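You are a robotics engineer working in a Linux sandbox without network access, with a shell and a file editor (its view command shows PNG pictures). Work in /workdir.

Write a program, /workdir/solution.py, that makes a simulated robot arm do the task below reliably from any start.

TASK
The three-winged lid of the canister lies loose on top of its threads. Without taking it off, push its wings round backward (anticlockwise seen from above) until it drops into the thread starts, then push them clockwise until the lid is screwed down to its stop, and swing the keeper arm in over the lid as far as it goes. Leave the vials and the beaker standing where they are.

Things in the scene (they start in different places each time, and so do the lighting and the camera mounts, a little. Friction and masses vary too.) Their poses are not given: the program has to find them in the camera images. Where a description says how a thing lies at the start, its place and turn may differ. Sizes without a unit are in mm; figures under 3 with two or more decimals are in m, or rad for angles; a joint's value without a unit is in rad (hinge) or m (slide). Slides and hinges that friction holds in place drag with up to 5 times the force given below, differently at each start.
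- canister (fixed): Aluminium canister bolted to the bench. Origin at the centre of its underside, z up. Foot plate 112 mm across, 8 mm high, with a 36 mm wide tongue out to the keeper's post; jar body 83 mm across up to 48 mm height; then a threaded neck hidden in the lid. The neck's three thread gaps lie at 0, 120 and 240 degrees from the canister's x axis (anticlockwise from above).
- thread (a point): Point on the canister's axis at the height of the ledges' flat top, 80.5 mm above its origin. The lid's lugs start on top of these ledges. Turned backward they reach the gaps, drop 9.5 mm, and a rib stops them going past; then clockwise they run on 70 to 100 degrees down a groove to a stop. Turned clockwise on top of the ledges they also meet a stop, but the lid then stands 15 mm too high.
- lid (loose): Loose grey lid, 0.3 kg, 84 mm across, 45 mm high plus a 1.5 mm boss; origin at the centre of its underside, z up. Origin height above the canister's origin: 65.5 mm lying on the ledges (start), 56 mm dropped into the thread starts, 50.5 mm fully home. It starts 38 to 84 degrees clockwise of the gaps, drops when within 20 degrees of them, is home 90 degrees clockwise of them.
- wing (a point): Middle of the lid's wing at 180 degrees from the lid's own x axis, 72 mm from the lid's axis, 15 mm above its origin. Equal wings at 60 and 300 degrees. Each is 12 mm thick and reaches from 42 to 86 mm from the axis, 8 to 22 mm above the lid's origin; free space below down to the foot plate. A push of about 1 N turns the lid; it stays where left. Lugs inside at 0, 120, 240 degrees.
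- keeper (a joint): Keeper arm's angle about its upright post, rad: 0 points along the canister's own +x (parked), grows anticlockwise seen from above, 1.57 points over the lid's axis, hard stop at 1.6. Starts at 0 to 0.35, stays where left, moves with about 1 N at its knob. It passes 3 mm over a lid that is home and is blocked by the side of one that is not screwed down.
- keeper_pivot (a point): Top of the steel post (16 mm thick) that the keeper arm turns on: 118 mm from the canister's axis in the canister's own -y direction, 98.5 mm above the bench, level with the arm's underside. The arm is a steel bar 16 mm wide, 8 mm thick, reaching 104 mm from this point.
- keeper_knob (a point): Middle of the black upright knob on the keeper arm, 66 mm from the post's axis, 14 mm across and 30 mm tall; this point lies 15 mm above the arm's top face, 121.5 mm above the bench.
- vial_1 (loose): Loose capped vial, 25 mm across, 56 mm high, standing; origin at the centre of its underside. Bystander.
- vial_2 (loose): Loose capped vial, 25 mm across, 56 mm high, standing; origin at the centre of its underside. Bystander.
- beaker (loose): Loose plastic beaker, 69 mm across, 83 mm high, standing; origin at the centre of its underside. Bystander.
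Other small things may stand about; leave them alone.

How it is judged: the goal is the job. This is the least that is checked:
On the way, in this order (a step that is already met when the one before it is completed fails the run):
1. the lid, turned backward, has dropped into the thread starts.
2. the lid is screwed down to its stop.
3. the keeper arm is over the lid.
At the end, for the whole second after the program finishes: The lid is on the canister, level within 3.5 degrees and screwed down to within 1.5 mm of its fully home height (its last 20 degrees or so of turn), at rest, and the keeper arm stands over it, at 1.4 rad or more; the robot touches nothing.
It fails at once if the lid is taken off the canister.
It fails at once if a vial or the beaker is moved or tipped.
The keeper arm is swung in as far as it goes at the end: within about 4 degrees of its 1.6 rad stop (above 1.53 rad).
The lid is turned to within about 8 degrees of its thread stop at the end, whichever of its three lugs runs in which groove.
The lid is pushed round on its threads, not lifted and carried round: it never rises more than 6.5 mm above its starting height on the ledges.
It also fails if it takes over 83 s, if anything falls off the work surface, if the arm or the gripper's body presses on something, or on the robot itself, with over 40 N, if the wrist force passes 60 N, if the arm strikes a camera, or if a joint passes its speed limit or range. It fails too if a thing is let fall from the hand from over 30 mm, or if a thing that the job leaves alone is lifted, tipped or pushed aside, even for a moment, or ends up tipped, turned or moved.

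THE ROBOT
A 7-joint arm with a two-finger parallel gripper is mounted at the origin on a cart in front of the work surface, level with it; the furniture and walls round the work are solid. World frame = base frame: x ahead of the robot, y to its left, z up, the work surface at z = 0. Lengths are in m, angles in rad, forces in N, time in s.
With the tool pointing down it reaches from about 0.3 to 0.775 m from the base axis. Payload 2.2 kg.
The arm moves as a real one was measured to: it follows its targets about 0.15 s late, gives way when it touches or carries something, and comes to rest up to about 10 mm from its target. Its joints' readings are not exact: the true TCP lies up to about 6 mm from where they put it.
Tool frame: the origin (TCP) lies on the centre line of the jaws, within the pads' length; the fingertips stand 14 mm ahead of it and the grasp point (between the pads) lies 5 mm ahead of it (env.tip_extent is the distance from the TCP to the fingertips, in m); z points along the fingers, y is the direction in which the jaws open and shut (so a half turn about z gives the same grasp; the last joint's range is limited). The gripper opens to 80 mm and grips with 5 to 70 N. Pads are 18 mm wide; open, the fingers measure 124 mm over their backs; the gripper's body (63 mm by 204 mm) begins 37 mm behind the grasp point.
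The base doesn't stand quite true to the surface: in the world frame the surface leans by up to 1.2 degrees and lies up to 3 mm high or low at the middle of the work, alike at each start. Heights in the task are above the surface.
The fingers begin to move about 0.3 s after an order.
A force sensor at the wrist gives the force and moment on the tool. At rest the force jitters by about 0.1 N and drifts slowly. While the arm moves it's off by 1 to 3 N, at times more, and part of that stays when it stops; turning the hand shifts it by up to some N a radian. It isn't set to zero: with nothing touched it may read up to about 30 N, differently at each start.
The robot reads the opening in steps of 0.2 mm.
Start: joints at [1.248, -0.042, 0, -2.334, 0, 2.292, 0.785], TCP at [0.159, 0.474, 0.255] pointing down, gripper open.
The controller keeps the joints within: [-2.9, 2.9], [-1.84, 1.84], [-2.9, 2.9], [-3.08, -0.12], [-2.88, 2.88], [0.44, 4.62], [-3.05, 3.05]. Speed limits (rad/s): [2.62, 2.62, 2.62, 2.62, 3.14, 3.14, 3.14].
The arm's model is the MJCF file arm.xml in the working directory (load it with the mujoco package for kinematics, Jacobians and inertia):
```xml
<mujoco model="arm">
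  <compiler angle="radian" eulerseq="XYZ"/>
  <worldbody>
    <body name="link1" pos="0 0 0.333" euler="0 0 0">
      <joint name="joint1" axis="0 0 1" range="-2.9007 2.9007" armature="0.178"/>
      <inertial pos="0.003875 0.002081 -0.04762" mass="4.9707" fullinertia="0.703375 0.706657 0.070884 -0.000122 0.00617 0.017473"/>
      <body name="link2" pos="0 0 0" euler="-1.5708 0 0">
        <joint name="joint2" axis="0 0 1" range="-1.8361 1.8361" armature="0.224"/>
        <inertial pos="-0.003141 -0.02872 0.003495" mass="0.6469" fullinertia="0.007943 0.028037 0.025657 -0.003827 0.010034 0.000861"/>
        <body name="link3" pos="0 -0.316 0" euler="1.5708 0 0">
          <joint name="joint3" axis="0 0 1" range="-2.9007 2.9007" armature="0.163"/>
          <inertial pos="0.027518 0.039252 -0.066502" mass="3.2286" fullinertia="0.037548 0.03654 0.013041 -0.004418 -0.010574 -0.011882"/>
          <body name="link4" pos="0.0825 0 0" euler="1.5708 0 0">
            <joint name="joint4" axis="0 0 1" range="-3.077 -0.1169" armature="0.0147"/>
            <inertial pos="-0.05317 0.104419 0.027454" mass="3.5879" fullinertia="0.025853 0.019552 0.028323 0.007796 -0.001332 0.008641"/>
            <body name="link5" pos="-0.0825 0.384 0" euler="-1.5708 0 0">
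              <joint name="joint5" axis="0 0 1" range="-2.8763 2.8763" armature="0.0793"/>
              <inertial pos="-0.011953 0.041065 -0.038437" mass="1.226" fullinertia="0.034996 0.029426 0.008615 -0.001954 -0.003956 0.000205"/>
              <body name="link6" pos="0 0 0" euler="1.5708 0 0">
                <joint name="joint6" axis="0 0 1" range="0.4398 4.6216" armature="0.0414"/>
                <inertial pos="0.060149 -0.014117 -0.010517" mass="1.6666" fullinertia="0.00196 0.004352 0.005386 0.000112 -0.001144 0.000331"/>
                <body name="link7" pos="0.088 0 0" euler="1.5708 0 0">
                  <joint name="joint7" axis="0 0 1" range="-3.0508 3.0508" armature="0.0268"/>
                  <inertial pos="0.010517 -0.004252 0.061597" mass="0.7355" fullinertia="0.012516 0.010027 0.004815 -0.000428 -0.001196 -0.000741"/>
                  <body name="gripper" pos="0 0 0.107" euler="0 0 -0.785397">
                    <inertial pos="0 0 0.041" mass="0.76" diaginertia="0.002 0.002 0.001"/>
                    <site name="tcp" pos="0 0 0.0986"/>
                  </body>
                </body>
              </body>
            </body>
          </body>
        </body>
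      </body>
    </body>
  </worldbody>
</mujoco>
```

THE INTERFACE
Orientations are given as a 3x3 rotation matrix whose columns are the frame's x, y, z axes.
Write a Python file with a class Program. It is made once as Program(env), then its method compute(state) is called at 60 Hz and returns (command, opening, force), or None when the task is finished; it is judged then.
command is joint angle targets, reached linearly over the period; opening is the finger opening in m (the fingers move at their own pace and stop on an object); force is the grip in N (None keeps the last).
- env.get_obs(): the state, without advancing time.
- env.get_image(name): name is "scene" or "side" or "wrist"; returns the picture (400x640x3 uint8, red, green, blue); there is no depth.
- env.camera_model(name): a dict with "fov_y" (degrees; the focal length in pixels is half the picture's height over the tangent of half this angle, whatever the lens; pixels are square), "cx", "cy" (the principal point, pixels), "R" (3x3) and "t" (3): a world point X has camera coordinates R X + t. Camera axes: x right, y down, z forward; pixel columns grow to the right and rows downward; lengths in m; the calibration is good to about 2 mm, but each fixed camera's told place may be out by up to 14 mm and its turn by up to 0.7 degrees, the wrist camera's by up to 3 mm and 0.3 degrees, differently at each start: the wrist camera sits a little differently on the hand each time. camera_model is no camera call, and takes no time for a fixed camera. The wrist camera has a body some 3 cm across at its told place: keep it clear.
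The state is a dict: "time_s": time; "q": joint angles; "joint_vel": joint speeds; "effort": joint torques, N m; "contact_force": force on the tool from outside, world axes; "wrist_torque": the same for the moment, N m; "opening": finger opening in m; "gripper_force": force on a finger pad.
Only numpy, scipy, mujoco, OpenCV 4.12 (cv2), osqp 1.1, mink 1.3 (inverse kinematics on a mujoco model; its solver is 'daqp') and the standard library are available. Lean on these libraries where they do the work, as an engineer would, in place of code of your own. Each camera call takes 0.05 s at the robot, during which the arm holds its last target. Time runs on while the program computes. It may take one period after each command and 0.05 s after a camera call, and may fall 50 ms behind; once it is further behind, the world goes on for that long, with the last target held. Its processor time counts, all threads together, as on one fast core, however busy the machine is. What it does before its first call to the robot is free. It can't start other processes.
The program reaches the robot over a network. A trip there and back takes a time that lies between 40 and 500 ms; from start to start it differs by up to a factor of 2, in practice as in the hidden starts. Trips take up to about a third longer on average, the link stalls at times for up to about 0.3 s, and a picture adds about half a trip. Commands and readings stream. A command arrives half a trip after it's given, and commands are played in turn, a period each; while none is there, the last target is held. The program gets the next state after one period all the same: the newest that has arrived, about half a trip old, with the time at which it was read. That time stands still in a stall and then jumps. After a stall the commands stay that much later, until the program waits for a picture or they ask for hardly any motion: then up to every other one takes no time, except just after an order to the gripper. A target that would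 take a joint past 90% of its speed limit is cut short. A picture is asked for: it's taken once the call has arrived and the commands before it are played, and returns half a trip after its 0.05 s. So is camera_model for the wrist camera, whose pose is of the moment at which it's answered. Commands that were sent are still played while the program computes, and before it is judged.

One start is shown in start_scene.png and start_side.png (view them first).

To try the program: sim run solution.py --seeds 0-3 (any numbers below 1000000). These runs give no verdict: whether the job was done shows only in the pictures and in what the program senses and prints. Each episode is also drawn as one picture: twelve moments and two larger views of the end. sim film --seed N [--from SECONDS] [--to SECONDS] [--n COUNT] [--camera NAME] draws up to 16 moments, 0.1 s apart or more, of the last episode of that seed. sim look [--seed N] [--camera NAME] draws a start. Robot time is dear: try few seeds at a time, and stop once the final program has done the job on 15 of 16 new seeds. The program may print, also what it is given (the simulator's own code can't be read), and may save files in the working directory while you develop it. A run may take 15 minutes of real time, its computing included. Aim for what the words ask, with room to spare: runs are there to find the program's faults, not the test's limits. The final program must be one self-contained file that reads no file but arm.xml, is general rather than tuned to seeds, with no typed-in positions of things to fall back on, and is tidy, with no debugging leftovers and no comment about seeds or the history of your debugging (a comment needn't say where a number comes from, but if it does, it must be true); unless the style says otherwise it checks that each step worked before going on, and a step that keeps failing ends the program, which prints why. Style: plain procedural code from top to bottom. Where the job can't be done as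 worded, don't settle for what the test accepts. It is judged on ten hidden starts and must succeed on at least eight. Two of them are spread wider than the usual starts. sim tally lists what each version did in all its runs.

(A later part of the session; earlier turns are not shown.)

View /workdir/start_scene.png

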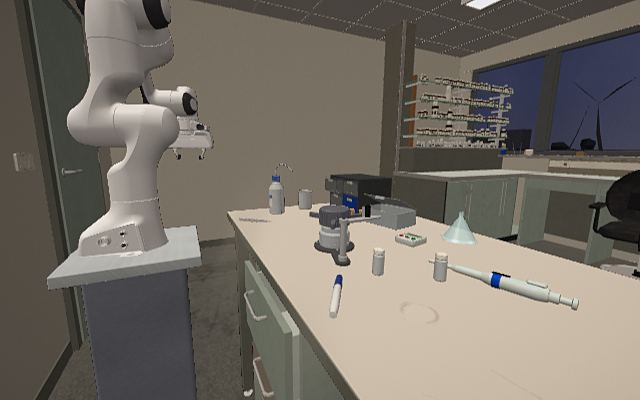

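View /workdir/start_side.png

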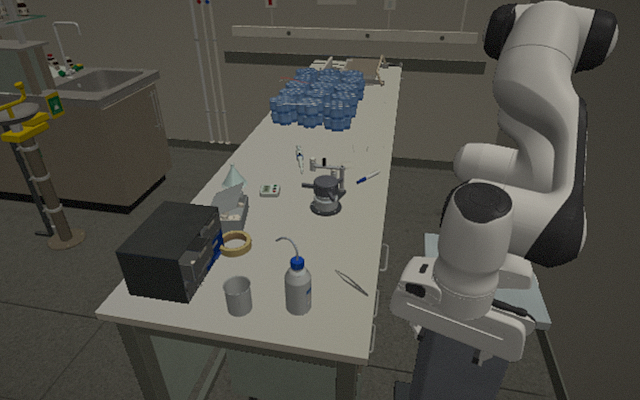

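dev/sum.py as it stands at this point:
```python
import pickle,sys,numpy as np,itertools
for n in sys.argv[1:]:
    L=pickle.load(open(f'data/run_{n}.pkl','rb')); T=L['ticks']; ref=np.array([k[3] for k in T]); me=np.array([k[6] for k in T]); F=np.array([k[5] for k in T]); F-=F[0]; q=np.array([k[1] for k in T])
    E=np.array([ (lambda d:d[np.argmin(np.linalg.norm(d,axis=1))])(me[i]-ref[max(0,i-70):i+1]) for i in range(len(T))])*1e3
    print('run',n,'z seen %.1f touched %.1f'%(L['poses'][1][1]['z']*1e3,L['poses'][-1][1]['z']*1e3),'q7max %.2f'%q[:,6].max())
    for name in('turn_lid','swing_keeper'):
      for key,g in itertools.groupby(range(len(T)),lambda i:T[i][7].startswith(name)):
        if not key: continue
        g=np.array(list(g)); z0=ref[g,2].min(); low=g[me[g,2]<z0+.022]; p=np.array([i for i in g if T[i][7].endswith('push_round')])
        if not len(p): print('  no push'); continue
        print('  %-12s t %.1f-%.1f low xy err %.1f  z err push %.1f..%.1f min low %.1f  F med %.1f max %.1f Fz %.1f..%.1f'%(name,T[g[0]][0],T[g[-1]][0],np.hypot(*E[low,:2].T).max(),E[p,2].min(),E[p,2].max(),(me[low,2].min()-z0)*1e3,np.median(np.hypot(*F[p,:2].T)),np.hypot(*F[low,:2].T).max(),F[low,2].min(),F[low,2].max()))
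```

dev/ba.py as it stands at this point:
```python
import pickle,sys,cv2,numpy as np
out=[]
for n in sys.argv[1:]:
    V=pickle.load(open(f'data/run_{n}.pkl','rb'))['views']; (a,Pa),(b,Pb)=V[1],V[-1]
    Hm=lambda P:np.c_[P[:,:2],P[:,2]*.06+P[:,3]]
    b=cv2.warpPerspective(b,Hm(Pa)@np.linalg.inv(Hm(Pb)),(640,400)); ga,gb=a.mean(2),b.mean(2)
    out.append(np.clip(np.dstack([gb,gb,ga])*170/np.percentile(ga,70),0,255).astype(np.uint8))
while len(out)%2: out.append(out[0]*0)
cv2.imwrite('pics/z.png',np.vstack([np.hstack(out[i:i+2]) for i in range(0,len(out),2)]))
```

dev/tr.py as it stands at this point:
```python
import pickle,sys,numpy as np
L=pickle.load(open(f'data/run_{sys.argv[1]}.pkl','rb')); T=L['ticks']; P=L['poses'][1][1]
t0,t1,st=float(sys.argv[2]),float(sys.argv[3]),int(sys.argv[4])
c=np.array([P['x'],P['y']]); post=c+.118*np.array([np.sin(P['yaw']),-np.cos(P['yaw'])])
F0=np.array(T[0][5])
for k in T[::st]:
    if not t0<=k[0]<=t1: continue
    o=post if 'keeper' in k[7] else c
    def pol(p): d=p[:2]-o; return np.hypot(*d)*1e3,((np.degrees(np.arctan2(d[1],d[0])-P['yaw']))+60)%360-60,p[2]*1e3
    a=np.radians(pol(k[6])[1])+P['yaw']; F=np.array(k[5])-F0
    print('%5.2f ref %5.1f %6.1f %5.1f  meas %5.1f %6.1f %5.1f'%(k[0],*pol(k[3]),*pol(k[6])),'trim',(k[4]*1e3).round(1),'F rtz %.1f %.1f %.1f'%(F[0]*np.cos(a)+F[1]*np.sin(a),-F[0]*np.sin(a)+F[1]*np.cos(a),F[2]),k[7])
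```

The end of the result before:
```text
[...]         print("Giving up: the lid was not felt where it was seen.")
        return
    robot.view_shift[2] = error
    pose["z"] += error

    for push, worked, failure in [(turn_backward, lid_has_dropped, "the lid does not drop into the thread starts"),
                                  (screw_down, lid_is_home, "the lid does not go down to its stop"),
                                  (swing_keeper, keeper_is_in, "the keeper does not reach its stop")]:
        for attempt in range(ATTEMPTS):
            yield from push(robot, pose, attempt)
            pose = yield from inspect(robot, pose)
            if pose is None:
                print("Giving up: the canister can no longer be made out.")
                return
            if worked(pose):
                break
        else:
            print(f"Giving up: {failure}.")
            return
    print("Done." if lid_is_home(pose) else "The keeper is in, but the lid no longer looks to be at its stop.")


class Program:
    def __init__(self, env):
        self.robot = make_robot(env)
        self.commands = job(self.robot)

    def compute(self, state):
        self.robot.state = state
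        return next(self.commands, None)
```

```bash
cd /workdir; cat solution.py - > dev/touchcheck.py <<'E'

_job, _ins, _last = job, inspect, []
def inspect(robot, pose):
    p = yield from _ins(robot, pose); _last.append(p); return p
def job(robot):
    yield from _job(robot)
    p = _last[-1]
    for off in (0.008, 0.012):
        top = centre_of(p) + off * heading(p['yaw'] + np.pi / 2) + [0, 0, HOME + LID_TOP + 0.02]
        yield from glide(robot, at_height(top, 0.17), pointing_down(p['yaw'] - np.pi / 2))
        yield from glide(robot, top, robot.rotation, 0.05); yield from settle(robot); yield from hold(robot, .4)
        z = yield from lower_until_touch(robot, top[2] - 0.04, 0.010, 3.0)
        print('lid origin height by touch: %.1f mm' % ((z - p['z'] - LID_TOP) * 1e3))
        yield from glide(robot, at_height(top, 0.17), robot.rotation, 0.08)
E
sim run dev/touchcheck.py --seeds 1002; sim run solution.py --seeds 1008-1011 | grep -v drawn; sim run solution.py --seeds 1012-1015 | grep -v drawn; sim tally
```

```text
seed 1002: ran (62.01 s, 0.24 s of it while the program computed)
  peaks (forces smoothed over 0.04 s; joint_speed as a share of its limit): {'wrist_N': 12.69, 'joint_speed': 0.61}
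  printed:
    Lid at -6.0 deg and 56.1 mm, keeper at 0.302 rad.
    Lid at -88.8 deg and 52.7 mm, keeper at 0.297 rad.
    Lid at -88.9 deg and 53.3 mm, keeper at 1.587 rad.
    Done.
    lid origin height by touch: 50.3 mm
    lid origin height by touch: 50.3 mm
seed 1002 drawn, picture: /workdir/pics/film_20_1002.png
1 run
seed 1008: ran (48.65 s, 0.26 s of it while the program computed)
  peaks (forces smoothed over 0.04 s; joint_speed as a share of its limit): {'wrist_N': 12.49, 'joint_speed': 0.54}
  printed:
    Lid at -19.5 deg and 55.2 mm, keeper at 0.077 rad.
    Lid at -88.3 deg and 52.3 mm, keeper at 0.100 rad.
    Lid at -88.6 deg and 52.9 mm, keeper at 1.596 rad.
    Done.
seed 1009: ran (46.82 s, 0.2 s of it while the program computed)
  peaks (forces smoothed over 0.04 s; joint_speed as a share of its limit): {'wrist_N': 12.02, 'joint_speed': 0.51}
  printed:
    Lid at -8.2 deg and 56.0 mm, keeper at 0.081 rad.
    Lid at -88.6 deg and 52.2 mm, keeper at 0.079 rad.
    Lid at -88.7 deg and 52.8 mm, keeper at 1.594 rad.
    Done.
seed 1010: ran (47.73 s, 0.25 s of it while the program computed)
  peaks (forces smoothed over 0.04 s; joint_speed as a share of its limit): {'wrist_N': 13.06, 'joint_speed': 0.52}
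  printed:
    Lid at -2.6 deg and 57.4 mm, keeper at 0.038 rad.
    Lid at -88.7 deg and 52.7 mm, keeper at 0.028 rad.
    Lid at -88.9 deg and 53.2 mm, keeper at 1.599 rad.
    Done.
seed 1011: ran (48.18 s, 0.23 s of it while the program computed)
  peaks (forces smoothed over 0.04 s; joint_speed as a share of its limit): {'wrist_N': 12.05, 'joint_speed': 0.56}
  printed:
    Lid at -6.7 deg and 55.7 mm, keeper at 0.091 rad.
    Lid at -88.3 deg and 51.9 mm, keeper at 0.094 rad.
    Lid at -88.6 deg and 52.3 mm, keeper at 1.603 rad.
    Done.
4 run
seed 1012: ran (48.18 s, 0.23 s of it while the program computed)
  peaks (forces smoothed over 0.04 s; joint_speed as a share of its limit): {'wrist_N': 12.6, 'joint_speed': 0.53}
  printed:
    Lid at -7.5 deg and 56.7 mm, keeper at 0.362 rad.
    Lid at -88.6 deg and 52.0 mm, keeper at 0.351 rad.
    Lid at -88.7 deg and 52.5 mm, keeper at 1.598 rad.
    Done.
seed 1013: ran (45.97 s, 0.23 s of it while the program computed)
  peaks (forces smoothed over 0.04 s; joint_speed as a share of its limit): {'wrist_N': 12.02, 'joint_speed': 0.58}
  printed:
    Lid at -7.5 deg and 56.4 mm, keeper at 0.280 rad.
    Lid at -88.8 deg and 52.2 mm, keeper at 0.273 rad.
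    Lid at -88.8 deg and 53.3 mm, keeper at 1.596 rad.
    Done.
seed 1014: ran (48.57 s, 0.19 s of it while the program computed)
  peaks (forces smoothed over 0.04 s; joint_speed as a share of its limit): {'wrist_N': 13.11, 'joint_speed': 0.54}
  printed:
    Lid at -7.0 deg and 55.8 mm, keeper at 0.221 rad.
    Lid at -88.6 deg and 52.0 mm, keeper at 0.220 rad.
    Lid at -88.7 deg and 52.7 mm, keeper at 1.598 rad.
    Done.
seed 1015: ran (46.84 s, 0.17 s of it while the program computed)
  peaks (forces smoothed over 0.04 s; joint_speed as a share of its limit): {'wrist_N': 12.28, 'joint_speed': 0.57}
  printed:
    Lid at -4.8 deg and 55.7 mm, keeper at 0.117 rad.
    Lid at -88.4 deg and 52.2 mm, keeper at 0.115 rad.
    Lid at -88.6 deg and 52.8 mm, keeper at 1.595 rad.
    Done.
4 run
version 1, dev/survey.py: 2 runs, on seeds 0-1; peak wrist force 1 N, highest fall 0 mm, largest shift of a thing to be left alone 0 mm
version 2, dev/logged.py: 1 runs, on seeds 0; peak wrist force 15 N, highest fall 0 mm, largest shift of a thing to be left alone 0 mm
version 3, dev/logged.py: 2 runs, on seeds 0,114; peak wrist force 13 N, highest fall 1 mm, largest shift of a thing to be left alone 0 mm
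version 4, dev/logged.py: 1 runs, on seeds 114; peak wrist force 12 N, highest fall 0 mm, largest shift of a thing to be left alone 0 mm
version 5, dev/logged.py: 4 runs, on seeds 23,43,106,108; peak wrist force 14 N, highest fall 1 mm, largest shift of a thing to be left alone 0 mm
version 6, dev/fault.py: 1 runs, on seeds 76; peak wrist force 16 N, highest fall 0 mm, largest shift of a thing to be left alone 0 mm
version 7, solution.py as it stands: 16 runs, on seeds 1000-1015; peak wrist force 14 N, highest fall 2 mm, largest shift of a thing to be left alone 4 mm
version 8, dev/touchcheck.py: 1 runs, on seeds 1002; peak wrist force 13 N, highest fall 2 mm, largest shift of a thing to be left alone 4 mm
```

```bash
cd /workdir; sim run dev/logged.py --seeds 1002 | grep -v 'Lid at'; sim run dev/logged.py --seeds 1008 | grep -v 'Lid at'; python dev/sum.py 9 10; python dev/ba.py 9 10; python dev/tr.py 10 11 21 8; sim tally | tail -1
```

View /workdir/pics/z.png

View /workdir/pics/film_15_1002.png

```text
seed 1002: ran (48.8 s, 0.31 s of it while the program computed)
  peaks (forces smoothed over 0.04 s; joint_speed as a share of its limit): {'wrist_N': 12.69, 'joint_speed': 0.61}
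  printed:
      t=4.1 x=548.5 y=-268.0 z=6.3 yaw=-7.5 lid=-77.9 height=65.5 keeper=16.6 [0.67, 0.52, 0.72]
      t=7.0 x=549.5 y=-264.5 z=2.3 yaw=-6.9 lid=-77.9 height=65.5 keeper=16.8 [0.91, 0.8, 0.84]
      t=22.5 x=548.6 y=-265.5 z=0.2 yaw=-6.5 lid=-6.0 height=56.1 keeper=17.3 [0.91, 0.86, 0.8]
      t=35.8 x=549.8 y=-264.7 z=0.2 yaw=-7.1 lid=-88.8 height=52.7 keeper=17.0 [0.9, 0.84, 0.84]
      t=47.4 x=549.6 y=-264.8 z=0.2 yaw=-6.9 lid=-88.9 height=53.3 keeper=90.9 [0.83, 0.86, 0.83]
    Done.
    log 9
seed 1002 drawn, picture: /workdir/pics/film_29_1002.png
1 run
seed 1008: ran (48.71 s, 0.37 s of it while the program computed)
  peaks (forces smoothed over 0.04 s; joint_speed as a share of its limit): {'wrist_N': 12.49, 'joint_speed': 0.54}
  printed:
      t=4.1 x=450.4 y=-187.3 z=6.1 yaw=27.4 lid=-82.8 height=65.5 keeper=5.1 [0.84, 0.79, 0.65]
      t=6.8 x=450.8 y=-183.7 z=4.8 yaw=27.2 lid=-82.2 height=65.5 keeper=5.4 [0.93, 0.85, 0.62]
      t=22.4 x=450.2 y=-183.1 z=2.3 yaw=27.6 lid=-19.5 height=55.2 keeper=4.4 [0.93, 0.64, 0.69]
      t=34.9 x=451.4 y=-183.3 z=2.3 yaw=26.8 lid=-88.3 height=52.3 keeper=5.8 [0.92, 0.85, 0.72]
      t=47.2 x=451.2 y=-183.4 z=2.3 yaw=27.2 lid=-88.6 height=52.9 keeper=91.5 [0.87, 0.85, 0.84]
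    Done.
    log 10
seed 1008 drawn, picture: /workdir/pics/film_30_1008.png
1 run
run 9 z seen 0.2 touched 0.2 q7max 2.47
  swing_keeper t 35.8-45.1 low xy err 3.7  z err push -1.6..1.1 min low -2.9  F med 3.5 max 12.6 Fz -2.0..1.6
run 10 z seen 2.3 touched 2.3 q7max 2.08
  swing_keeper t 34.9-45.0 low xy err 3.9  z err push -1.8..1.4 min low -3.0  F med 3.5 max 12.9 Fz -1.6..2.7
11.12 ref   0.0   67.5 159.8  meas   1.1    7.7 157.1 trim [-0.1 -0.1  2.7] F rtz -0.2 -0.5 1.0 turn_backward/turn_lid/push_round/glide
11.25 ref   4.0   67.5 159.6  meas   1.0   50.1 163.7 trim [-0.1 -0.1  2.6] F rtz 0.0 0.1 0.9 turn_backward/turn_lid/push_round/glide
11.39 ref  13.4   67.5 159.3  meas   1.2   74.5 163.9 trim [-0.1 -0.1  2.5] F rtz -0.3 -0.2 0.2 turn_backward/turn_lid/push_round/glide
11.52 ref  26.7   67.5 158.8  meas   5.7   86.3 161.1 trim [-0.1 -0.1  2.3] F rtz -0.3 0.4 0.1 turn_backward/turn_lid/push_round/glide
11.66 ref  41.3   67.5 158.3  meas  17.6   70.9 157.8 trim [ 0.  -0.1  2.4] F rtz -0.5 0.0 0.2 turn_backward/turn_lid/push_round/glide
11.79 ref  54.6   67.5 157.8  meas  33.4   67.5 156.8 trim [ 0.  -0.1  2.4] F rtz -0.5 -0.2 0.1 turn_backward/turn_lid/push_round/glide
11.92 ref  64.0   67.5 157.4  meas  48.2   67.4 157.0 trim [ 0.  -0.1  2.5] F rtz -0.1 0.0 0.1 turn_backward/turn_lid/push_round/glide
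12.04 ref  68.0   67.5 157.3  meas  60.6   67.9 157.4 trim [ 0.  -0.1  2.5] F rtz -0.1 -0.2 0.3 turn_backward/turn_lid/push_round/glide
12.18 ref  68.0   67.5 156.8  meas  69.3   68.2 157.5 trim [ 0.1 -0.1  2.5] F rtz 0.6 -0.0 0.1 turn_backward/turn_lid/push_round/glide
12.32 ref  68.0   67.5 153.7  meas  71.1   68.2 157.5 trim [ 0.1 -0.2  2.5] F rtz -0.6 -0.1 0.3 turn_backward/turn_lid/push_round/glide
12.46 ref  68.0   67.5 148.2  meas  71.1   68.1 157.4 trim [ 0.1 -0.4  2.5] F rtz -0.3 -0.2 0.6 turn_backward/turn_lid/push_round/glide
12.58 ref  68.0   67.5 140.5  meas  71.0   67.9 153.9 trim [ 0.2 -0.5  2.5] F rtz 0.0 -0.0 0.5 turn_backward/turn_lid/push_round/glide
12.72 ref  68.0   67.5 131.2  meas  71.0   68.0 146.6 trim [ 0.2 -0.6  2.5] F rtz 0.2 -0.0 0.3 turn_backward/turn_lid/push_round/glide
12.86 ref  68.0   67.5 120.9  meas  71.0   67.9 136.9 trim [ 0.2 -0.7  2.5] F rtz -0.3 0.2 0.4 turn_backward/turn_lid/push_round/glide
12.99 ref  68.0   67.5 110.3  meas  70.9   67.8 126.7 trim [ 0.3 -0.8  2.5] F rtz 0.2 0.3 0.2 turn_backward/turn_lid/push_round/glide
13.12 ref  68.0   67.5 100.1  meas  70.9   67.8 116.0 trim [ 0.3 -0.9  2.5] F rtz -0.3 -0.1 0.2 turn_backward/turn_lid/push_round/glide
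13.25 ref  68.0   67.5  91.0  meas  70.7   67.9 105.8 trim [ 0.3 -1.1  2.5] F rtz -0.4 -0.6 -0.5 turn_backward/turn_lid/push_round/glide
13.38 ref  68.0   67.5  83.6  meas  70.4   68.3  95.5 trim [ 0.4 -1.2  2.5] F rtz -0.4 -0.0 0.3 turn_backward/turn_lid/push_round/glide
13.53 ref  68.0   67.5  78.4  meas  70.2   68.6  86.2 trim [ 0.4 -1.2  2.5] F rtz -0.1 0.7 0.2 turn_backward/turn_lid/push_round/glide
13.65 ref  68.0   67.5  75.6  meas  69.8   68.1  80.1 trim [ 0.5 -1.3  2.5] F rtz -0.2 0.2 0.2 turn_backward/turn_lid/push_round/glide
13.79 ref  68.0   67.6  75.3  meas  69.3   67.5  75.4 trim [ 0.5 -1.4  2.5] F rtz -0.2 0.0 0.2 turn_backward/turn_lid/push_round
13.92 ref  68.0   69.0  75.3  meas  69.0   67.4  73.6 trim [ 0.5 -1.6  2.6] F rtz -0.3 0.0 0.3 turn_backward/turn_lid/push_round
14.06 ref  68.0   71.9  75.3  meas  68.3   67.4  73.6 trim [ 0.5 -1.7  2.9] F rtz 0.1 -0.0 0.3 turn_backward/turn_lid/push_round
14.19 ref  68.0   75.3  75.3  meas  66.7   69.4  73.7 trim [ 0.5 -1.6  3.1] F rtz -0.2 0.0 -0.1 turn_backward/turn_lid/push_round
14.32 ref  68.0   78.7  75.3  meas  66.1   73.5  74.6 trim [ 0.5 -1.4  3.2] F rtz -0.3 -0.2 0.4 turn_backward/turn_lid/push_round
14.46 ref  68.0   82.0  75.3  meas  66.7   77.2  75.6 trim [ 0.4 -1.2  3.3] F rtz -0.3 -0.3 0.4 turn_backward/turn_lid/push_round
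14.59 ref  68.0   85.4  75.3  meas  67.3   80.4  76.1 trim [ 0.4 -1.   3.2] F rtz -0.1 -0.8 0.2 turn_backward/turn_lid/push_round
14.72 ref  68.0   88.8  75.3  meas  67.5   83.3  76.2 trim [ 0.4 -1.   3.1] F rtz -0.3 -1.0 0.4 turn_backward/turn_lid/push_round
14.86 ref  68.0   92.1  75.3  meas  67.5   87.0  75.9 trim [ 0.3 -0.9  3. ] F rtz 0.1 -0.7 0.4 turn_backward/turn_lid/push_round
14.99 ref  68.0   95.5  75.3  meas  67.6   90.4  75.8 trim [ 0.3 -0.9  2.9] F rtz 0.2 -0.9 0.8 turn_backward/turn_lid/push_round
15.12 ref  68.0   98.9  75.3  meas  67.7   93.8  75.7 trim [ 0.3 -0.8  2.8] F rtz -0.1 -0.6 0.3 turn_backward/turn_lid/push_round
15.24 ref  68.0  102.2  75.3  meas  67.8   96.7  75.6 trim [ 0.3 -0.8  2.8] F rtz -0.2 -0.4 0.4 turn_backward/turn_lid/push_round
15.38 ref  68.0  105.6  75.3  meas  67.9  100.1  75.5 trim [ 0.3 -0.8  2.8] F rtz -0.2 -0.9 0.4 turn_backward/turn_lid/push_round
15.52 ref  68.0  109.0  75.3  meas  68.0  103.7  75.5 trim [ 0.3 -0.8  2.7] F rtz -0.3 -0.4 0.4 turn_backward/turn_lid/push_round
15.66 ref  68.0  112.4  75.3  meas  68.1  107.4  75.5 trim [ 0.2 -0.8  2.7] F rtz -0.1 -0.6 0.3 turn_backward/turn_lid/push_round
15.78 ref  68.0  115.7  75.3  meas  68.1  110.5  75.5 trim [ 0.2 -0.8  2.7] F rtz -0.1 -1.0 0.2 turn_backward/turn_lid/push_round
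15.92 ref  68.0  119.1  75.3  meas  68.2  113.9  75.4 trim [ 0.3 -0.8  2.7] F rtz -0.1 -1.0 0.4 turn_backward/turn_lid/push_round
16.05 ref  68.0  122.5  75.3  meas  68.2  117.2  75.4 trim [ 0.3 -0.8  2.6] F rtz -0.2 -0.7 0.5 turn_backward/turn_lid/push_round
16.19 ref  68.0  125.8  75.3  meas  68.4  120.6  75.4 trim [ 0.3 -0.9  2.6] F rtz 0.1 -0.2 0.4 turn_backward/turn_lid/push_round
16.32 ref  68.0  129.2  75.3  meas  68.6  123.8  75.4 trim [ 0.4 -0.9  2.6] F rtz 0.1 -0.8 0.6 turn_backward/turn_lid/push_round
16.46 ref  68.0  132.6  75.3  meas  68.8  127.5  75.4 trim [ 0.5 -0.9  2.6] F rtz 1.0 -0.8 -0.1 turn_backward/turn_lid/push_round
16.59 ref  68.0  135.9  75.3  meas  68.8  130.9  75.4 trim [ 0.6 -1.   2.6] F rtz 0.3 -0.5 0.1 turn_backward/turn_lid/push_round
16.73 ref  68.0  139.3  75.3  meas  69.0  134.2  75.4 trim [ 0.7 -1.   2.6] F rtz 0.3 -0.8 0.2 turn_backward/turn_lid/push_round
16.85 ref  68.0  142.7  75.3  meas  69.4  137.2  75.4 trim [ 0.8 -1.1  2.6] F rtz 0.0 -1.0 -0.0 turn_backward/turn_lid/push_round
16.99 ref  68.0  146.1  75.3  meas  68.6  141.0  76.2 trim [ 1.  -1.1  2.5] F rtz 0.6 -0.3 -0.0 turn_backward/turn_lid/push_round
17.12 ref  68.0  149.4  75.3  meas  67.8  144.3  76.8 trim [ 1.  -1.1  2.3] F rtz 1.0 -0.8 2.1 turn_backward/turn_lid/push_round
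17.25 ref  68.0  152.4  75.3  meas  68.1  147.3  76.8 trim [ 1.  -1.1  2.2] F rtz 0.5 -0.9 1.2 turn_backward/turn_lid/push_round
17.38 ref  68.0  153.6  75.3  meas  67.6  150.8  76.8 trim [ 1.  -1.1  2.2] F rtz 0.3 -0.7 1.9 turn_backward/turn_lid/push_round/hold
17.52 ref  68.0  153.6  75.3  meas  67.3  154.0  76.7 trim [ 1.  -1.1  2.2] F rtz 0.3 -0.7 1.9 turn_backward/turn_lid/push_round/hold
17.66 ref  68.0  153.6  75.3  meas  67.4  155.0  76.3 trim [ 1.  -1.1  2.2] F rtz 0.2 -0.7 1.8 turn_backward/turn_lid/push_round/hold
17.78 ref  68.0  153.6  75.3  meas  67.4  155.0  76.3 trim [ 1.  -1.1  2.2] F rtz 0.2 -0.6 1.8 turn_backward/turn_lid/push_round/glide
17.91 ref  67.7  152.4  75.3  meas  67.4  155.0  76.3 trim [ 0.9 -1.   2.1] F rtz 0.1 -0.5 1.9 turn_backward/turn_lid/push_round/glide
18.06 ref  67.2  149.8  75.3  meas  67.4  155.0  76.3 trim [ 0.9 -1.   2.1] F rtz -0.6 -0.6 1.8 turn_backward/turn_lid/push_round/glide
18.19 ref  66.8  146.1  75.3  meas  66.7  153.9  76.3 trim [ 0.9 -0.9  2. ] F rtz 0.5 0.6 1.2 turn_backward/turn_lid/push_round/glide
18.32 ref  66.6  141.8  75.3  meas  66.0  150.6  75.8 trim [ 0.8 -0.9  2. ] F rtz 0.6 1.4 2.3 turn_backward/turn_lid/push_round/glide
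18.46 ref  66.8  137.5  75.3  meas  65.4  146.2  76.0 trim [ 0.8 -0.9  2. ] F rtz 0.3 0.7 1.4 turn_backward/turn_lid/push_round/glide
18.59 ref  67.2  133.8  75.3  meas  65.7  140.8  75.9 trim [ 0.7 -0.9  2. ] F rtz 0.2 0.8 1.3 turn_backward/turn_lid/push_round/glide
18.72 ref  67.7  131.2  75.3  meas  66.7  136.1  75.3 trim [ 0.7 -0.9  2. ] F rtz 0.1 -0.4 0.2 turn_backward/turn_lid/push_round/glide
18.86 ref  68.0  130.1  75.3  meas  67.6  132.2  74.7 trim [ 0.7 -0.9  2. ] F rtz 0.2 -0.7 -0.4 turn_backward/turn_lid/push_round/glide
18.99 ref  68.0  130.0  76.1  meas  67.9  130.2  74.6 trim [ 0.7 -0.9  2. ] F rtz -0.6 -0.3 -0.4 turn_backward/turn_lid/push_round/glide
19.12 ref  68.0  130.0  80.4  meas  68.0  129.6  74.7 trim [ 0.7 -0.9  2. ] F rtz -0.1 0.1 0.0 turn_backward/turn_lid/push_round/glide
19.25 ref  68.0  130.0  88.2  meas  67.5  129.6  75.6 trim [ 0.7 -0.9  2. ] F rtz -0.0 0.3 -0.1 turn_backward/turn_lid/push_round/glide
19.39 ref  68.0  130.0  98.6  meas  66.7  129.6  80.4 trim [ 0.6 -0.9  2. ] F rtz -0.1 -0.1 -0.3 turn_backward/turn_lid/push_round/glide
19.52 ref  68.0  130.0 110.7  meas  66.0  129.6  89.7 trim [ 0.6 -0.9  2. ] F rtz -0.5 0.3 -0.7 turn_backward/turn_lid/push_round/glide
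19.66 ref  68.0  130.0 123.4  meas  65.8  129.6 102.2 trim [ 0.5 -0.9  2. ] F rtz -0.5 0.2 -0.5 turn_backward/turn_lid/push_round/glide
19.77 ref  68.0  130.0 135.4  meas  66.1  129.5 114.2 trim [ 0.4 -0.9  2. ] F rtz -0.5 0.2 0.3 turn_backward/turn_lid/push_round/glide
19.93 ref  68.0  130.0 145.6  meas  66.5  129.5 129.4 trim [ 0.3 -0.9  2. ] F rtz -0.3 -0.3 0.4 turn_backward/turn_lid/push_round/glide
20.06 ref  68.0  130.0 152.9  meas  67.2  129.5 141.3 trim [ 0.3 -0.9  2. ] F rtz -0.3 0.0 0.4 turn_backward/turn_lid/push_round/glide
20.19 ref  68.0  130.0 156.8  meas  67.5  129.5 150.9 trim [ 0.2 -0.9  2. ] F rtz -0.3 0.3 0.2 turn_backward/turn_lid/push_round/glide
20.32 ref  67.9  130.0 157.6  meas  67.8  129.5 157.1 trim [ 0.2 -0.9  2. ] F rtz -0.3 0.3 0.5 inspect/look/glide
20.46 ref  67.3  129.8 161.8  meas  68.0  129.5 159.3 trim [ 0.2 -0.9  2. ] F rtz -0.2 0.2 0.4 inspect/look/glide
20.59 ref  66.0  129.5 170.2  meas  67.9  129.5 159.4 trim [ 0.2 -0.9  2. ] F rtz -0.1 0.2 0.0 inspect/look/glide
20.72 ref  64.1  129.0 181.9  meas  65.9  129.5 161.9 trim [ 0.2 -1.   2. ] F rtz -0.2 -0.0 -0.6 inspect/look/glide
20.86 ref  62.0  128.4 195.4  meas  62.8  129.3 171.6 trim [ 0.1 -0.9  2. ] F rtz -0.0 -0.2 -0.0 inspect/look/glide
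20.98 ref  59.9  127.7 209.1  meas  60.7  128.7 184.8 trim [-0.  -0.9  2. ] F rtz -0.7 0.3 -0.4 inspect/look/glide
version 9, dev/logged.py: 2 runs, on seeds 1002,1008; peak wrist force 13 N, highest fall 2 mm, largest shift of a thing to be left alone 4 mm
```

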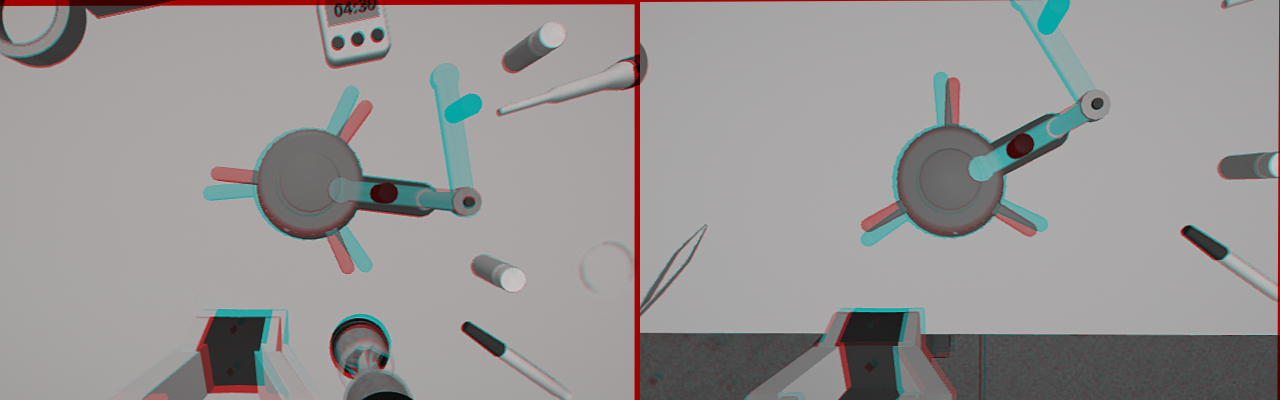

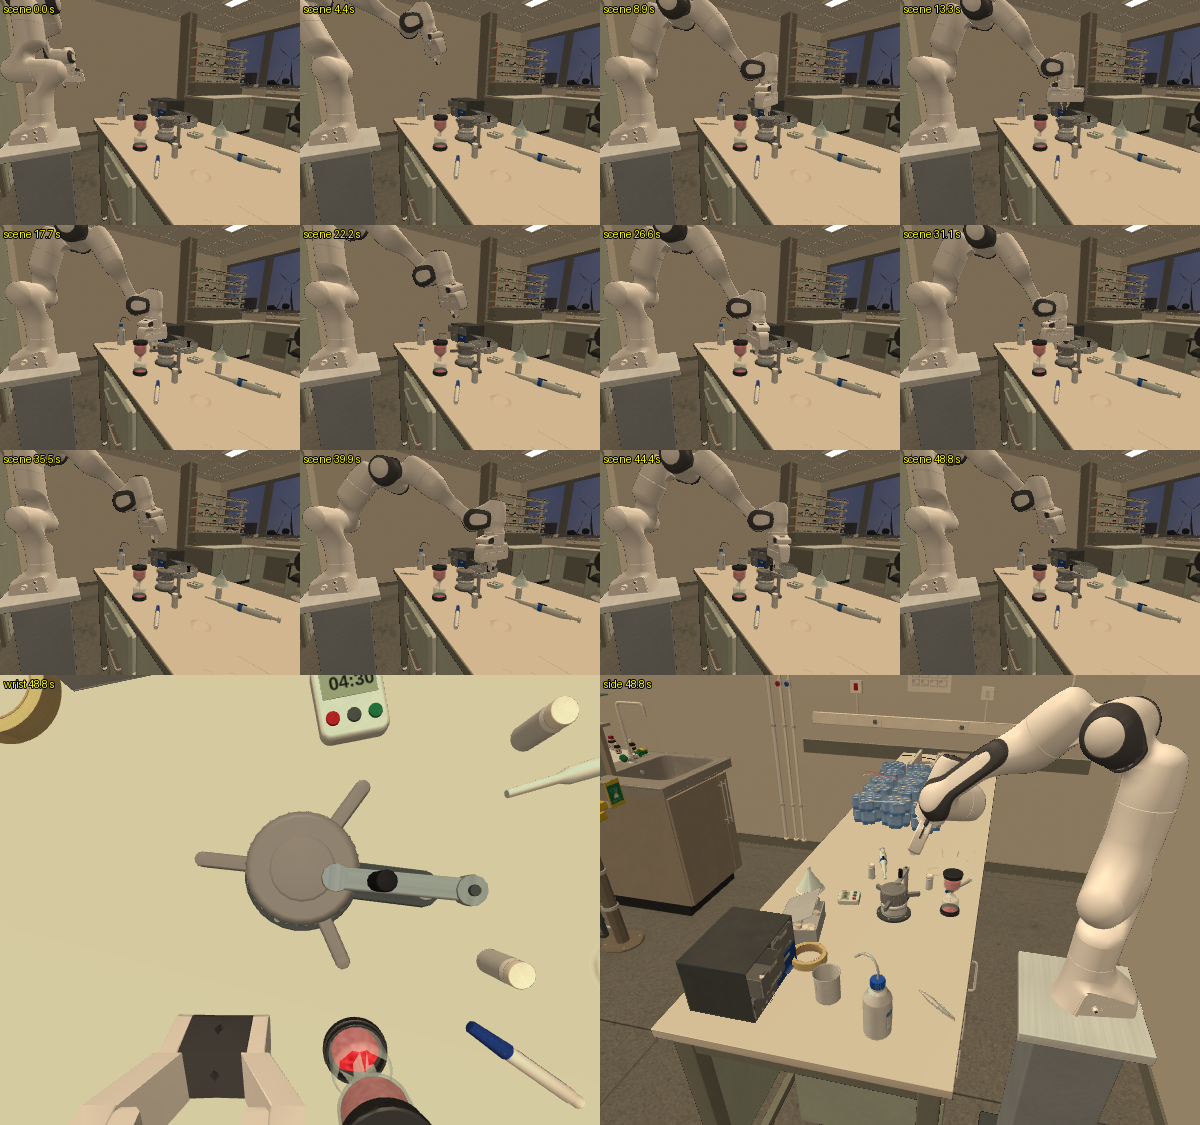

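```bash
cd /workdir; cat > dev/clear2.py <<'E'
import numpy as np
rng=np.random.default_rng(0); N=6000
X=rng.uniform(.43,.62,N);Y=rng.uniform(-.31,.07,N);S=rng.uniform(-32,32,N)
X[0],Y[0],S[0]=.5495,-.2645,-7
h=lambda a:np.exp(1j*np.radians(a)); C=(X+1j*Y)[:,None]; S=S[:,None]; A=np.arange(66,209,3.)[None]+S
post=C+.118*h(S-90); HG=.375-.328j; hg=((abs(C-HG)>.18)&(abs(post-HG)>.12))[:,0]
def sd(p,c,b,r=.008):
    d=(p-c)/h(b); x=abs(d.real)-.0315+r; y=abs(d.imag)-.102+r
    return (np.hypot(np.maximum(x,0),np.maximum(y,0))+np.minimum(np.maximum(x,y),0)-r).min(1)
def ev(name,f,cap=178,R=.068):
    c=C+R*h(A); b=np.maximum(np.minimum(f(A,C.imag),S+cap),np.degrees(np.angle(c))+62)
    m=[np.where(hg,sd(HG,c,b)-.035,1),sd(.473+.23j,c,b)-.033,sd(.537+.195j,c,b)-.004,sd(post,c,b)-.011,np.min([sd(.735+1j*y,c,b) for y in np.arange(.04,.26,.02)],0)]
    print('%-22s'%name,'1002: %3.0f |'%(m[0][0]*1e3),' | '.join('%s min %3.0f <3mm %.2f%% <10mm %.1f%%'%(n,v.min()*1e3,(v<.003).mean()*100,(v<.01).mean()*100) for n,v in zip(['hg','bot','spout','post','box'],m)))
bump=lambda a:np.interp(a,[90,145,185],[0,1,0])
ev('current',lambda a,y:a-35*bump(a)); ev('tangent',lambda a,y:a)
for lag in (0,15,25):
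  for cap in (178,184):
    for R in (.068,.064):
      ev(f'lag{lag} cap{cap} R{R}',lambda a,y:a+np.interp(y,[-.15,0],[lag,-35])*bump(a),cap,R)
E
python dev/clear2.py
```

```text
current                1002:  -2 | hg min -11 <3mm 1.70% <10mm 3.6% | bot min   9 <3mm 0.00% <10mm 0.0% | spout min   2 <3mm 0.10% <10mm 0.7% | post min  21 <3mm 0.00% <10mm 0.0% | box min -31 <3mm 2.12% <10mm 3.3%
tangent                1002:  12 | hg min  -8 <3mm 0.43% <10mm 1.9% | bot min -12 <3mm 1.90% <10mm 3.4% | spout min -15 <3mm 3.08% <10mm 4.7% | post min  21 <3mm 0.00% <10mm 0.0% | box min -31 <3mm 2.12% <10mm 3.3%
lag0 cap178 R0.068     1002:  12 | hg min  -8 <3mm 0.43% <10mm 1.9% | bot min   9 <3mm 0.00% <10mm 0.0% | spout min   2 <3mm 0.10% <10mm 0.7% | post min  21 <3mm 0.00% <10mm 0.0% | box min -31 <3mm 2.12% <10mm 3.3%
lag0 cap178 R0.064     1002:  14 | hg min  -4 <3mm 0.18% <10mm 1.1% | bot min  11 <3mm 0.00% <10mm 0.0% | spout min   5 <3mm 0.00% <10mm 0.6% | post min  18 <3mm 0.00% <10mm 0.0% | box min -30 <3mm 1.87% <10mm 2.9%
lag0 cap184 R0.068     1002:  12 | hg min  -0 <3mm 0.05% <10mm 1.2% | bot min   9 <3mm 0.00% <10mm 0.0% | spout min   2 <3mm 0.10% <10mm 0.7% | post min  12 <3mm 0.00% <10mm 0.0% | box min -31 <3mm 2.12% <10mm 3.3%
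lag0 cap184 R0.064     1002:  14 | hg min   4 <3mm 0.00% <10mm 0.5% | bot min  11 <3mm 0.00% <10mm 0.0% | spout min   5 <3mm 0.00% <10mm 0.6% | post min   8 <3mm 0.00% <10mm 100.0% | box min -30 <3mm 1.87% <10mm 2.9%
lag15 cap178 R0.068    1002:  24 | hg min  -8 <3mm 0.43% <10mm 1.5% | bot min   9 <3mm 0.00% <10mm 0.0% | spout min   2 <3mm 0.10% <10mm 0.7% | post min  21 <3mm 0.00% <10mm 0.0% | box min -31 <3mm 2.12% <10mm 3.3%
lag15 cap178 R0.064    1002:  27 | hg min  -4 <3mm 0.18% <10mm 0.8% | bot min  11 <3mm 0.00% <10mm 0.0% | spout min   5 <3mm 0.00% <10mm 0.6% | post min  18 <3mm 0.00% <10mm 0.0% | box min -30 <3mm 1.87% <10mm 2.9%
lag15 cap184 R0.068    1002:  24 | hg min  -0 <3mm 0.05% <10mm 0.7% | bot min   9 <3mm 0.00% <10mm 0.0% | spout min   2 <3mm 0.10% <10mm 0.7% | post min  12 <3mm 0.00% <10mm 0.0% | box min -31 <3mm 2.12% <10mm 3.3%
lag15 cap184 R0.064    1002:  27 | hg min   4 <3mm 0.00% <10mm 0.3% | bot min  11 <3mm 0.00% <10mm 0.0% | spout min   5 <3mm 0.00% <10mm 0.6% | post min   8 <3mm 0.00% <10mm 100.0% | box min -30 <3mm 1.87% <10mm 2.9%
lag25 cap178 R0.068    1002:  28 | hg min  -8 <3mm 0.43% <10mm 1.5% | bot min   9 <3mm 0.00% <10mm 0.0% | spout min   2 <3mm 0.10% <10mm 0.7% | post min  21 <3mm 0.00% <10mm 0.0% | box min -31 <3mm 2.12% <10mm 3.3%
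lag25 cap178 R0.064    1002:  32 | hg min  -4 <3mm 0.18% <10mm 0.8% | bot min  11 <3mm 0.00% <10mm 0.0% | spout min   5 <3mm 0.00% <10mm 0.6% | post min  18 <3mm 0.00% <10mm 0.0% | box min -30 <3mm 1.87% <10mm 2.9%
lag25 cap184 R0.068    1002:  32 | hg min  -0 <3mm 0.05% <10mm 0.6% | bot min   9 <3mm 0.00% <10mm 0.0% | spout min   2 <3mm 0.10% <10mm 0.7% | post min  12 <3mm 0.00% <10mm 0.0% | box min -31 <3mm 2.12% <10mm 3.3%
lag25 cap184 R0.064    1002:  33 | hg min   4 <3mm 0.00% <10mm 0.3% | bot min  11 <3mm 0.00% <10mm 0.0% | spout min   5 <3mm 0.00% <10mm 0.6% | post min   8 <3mm 0.00% <10mm 100.0% | box min -30 <3mm 1.87% <10mm 2.9%
```

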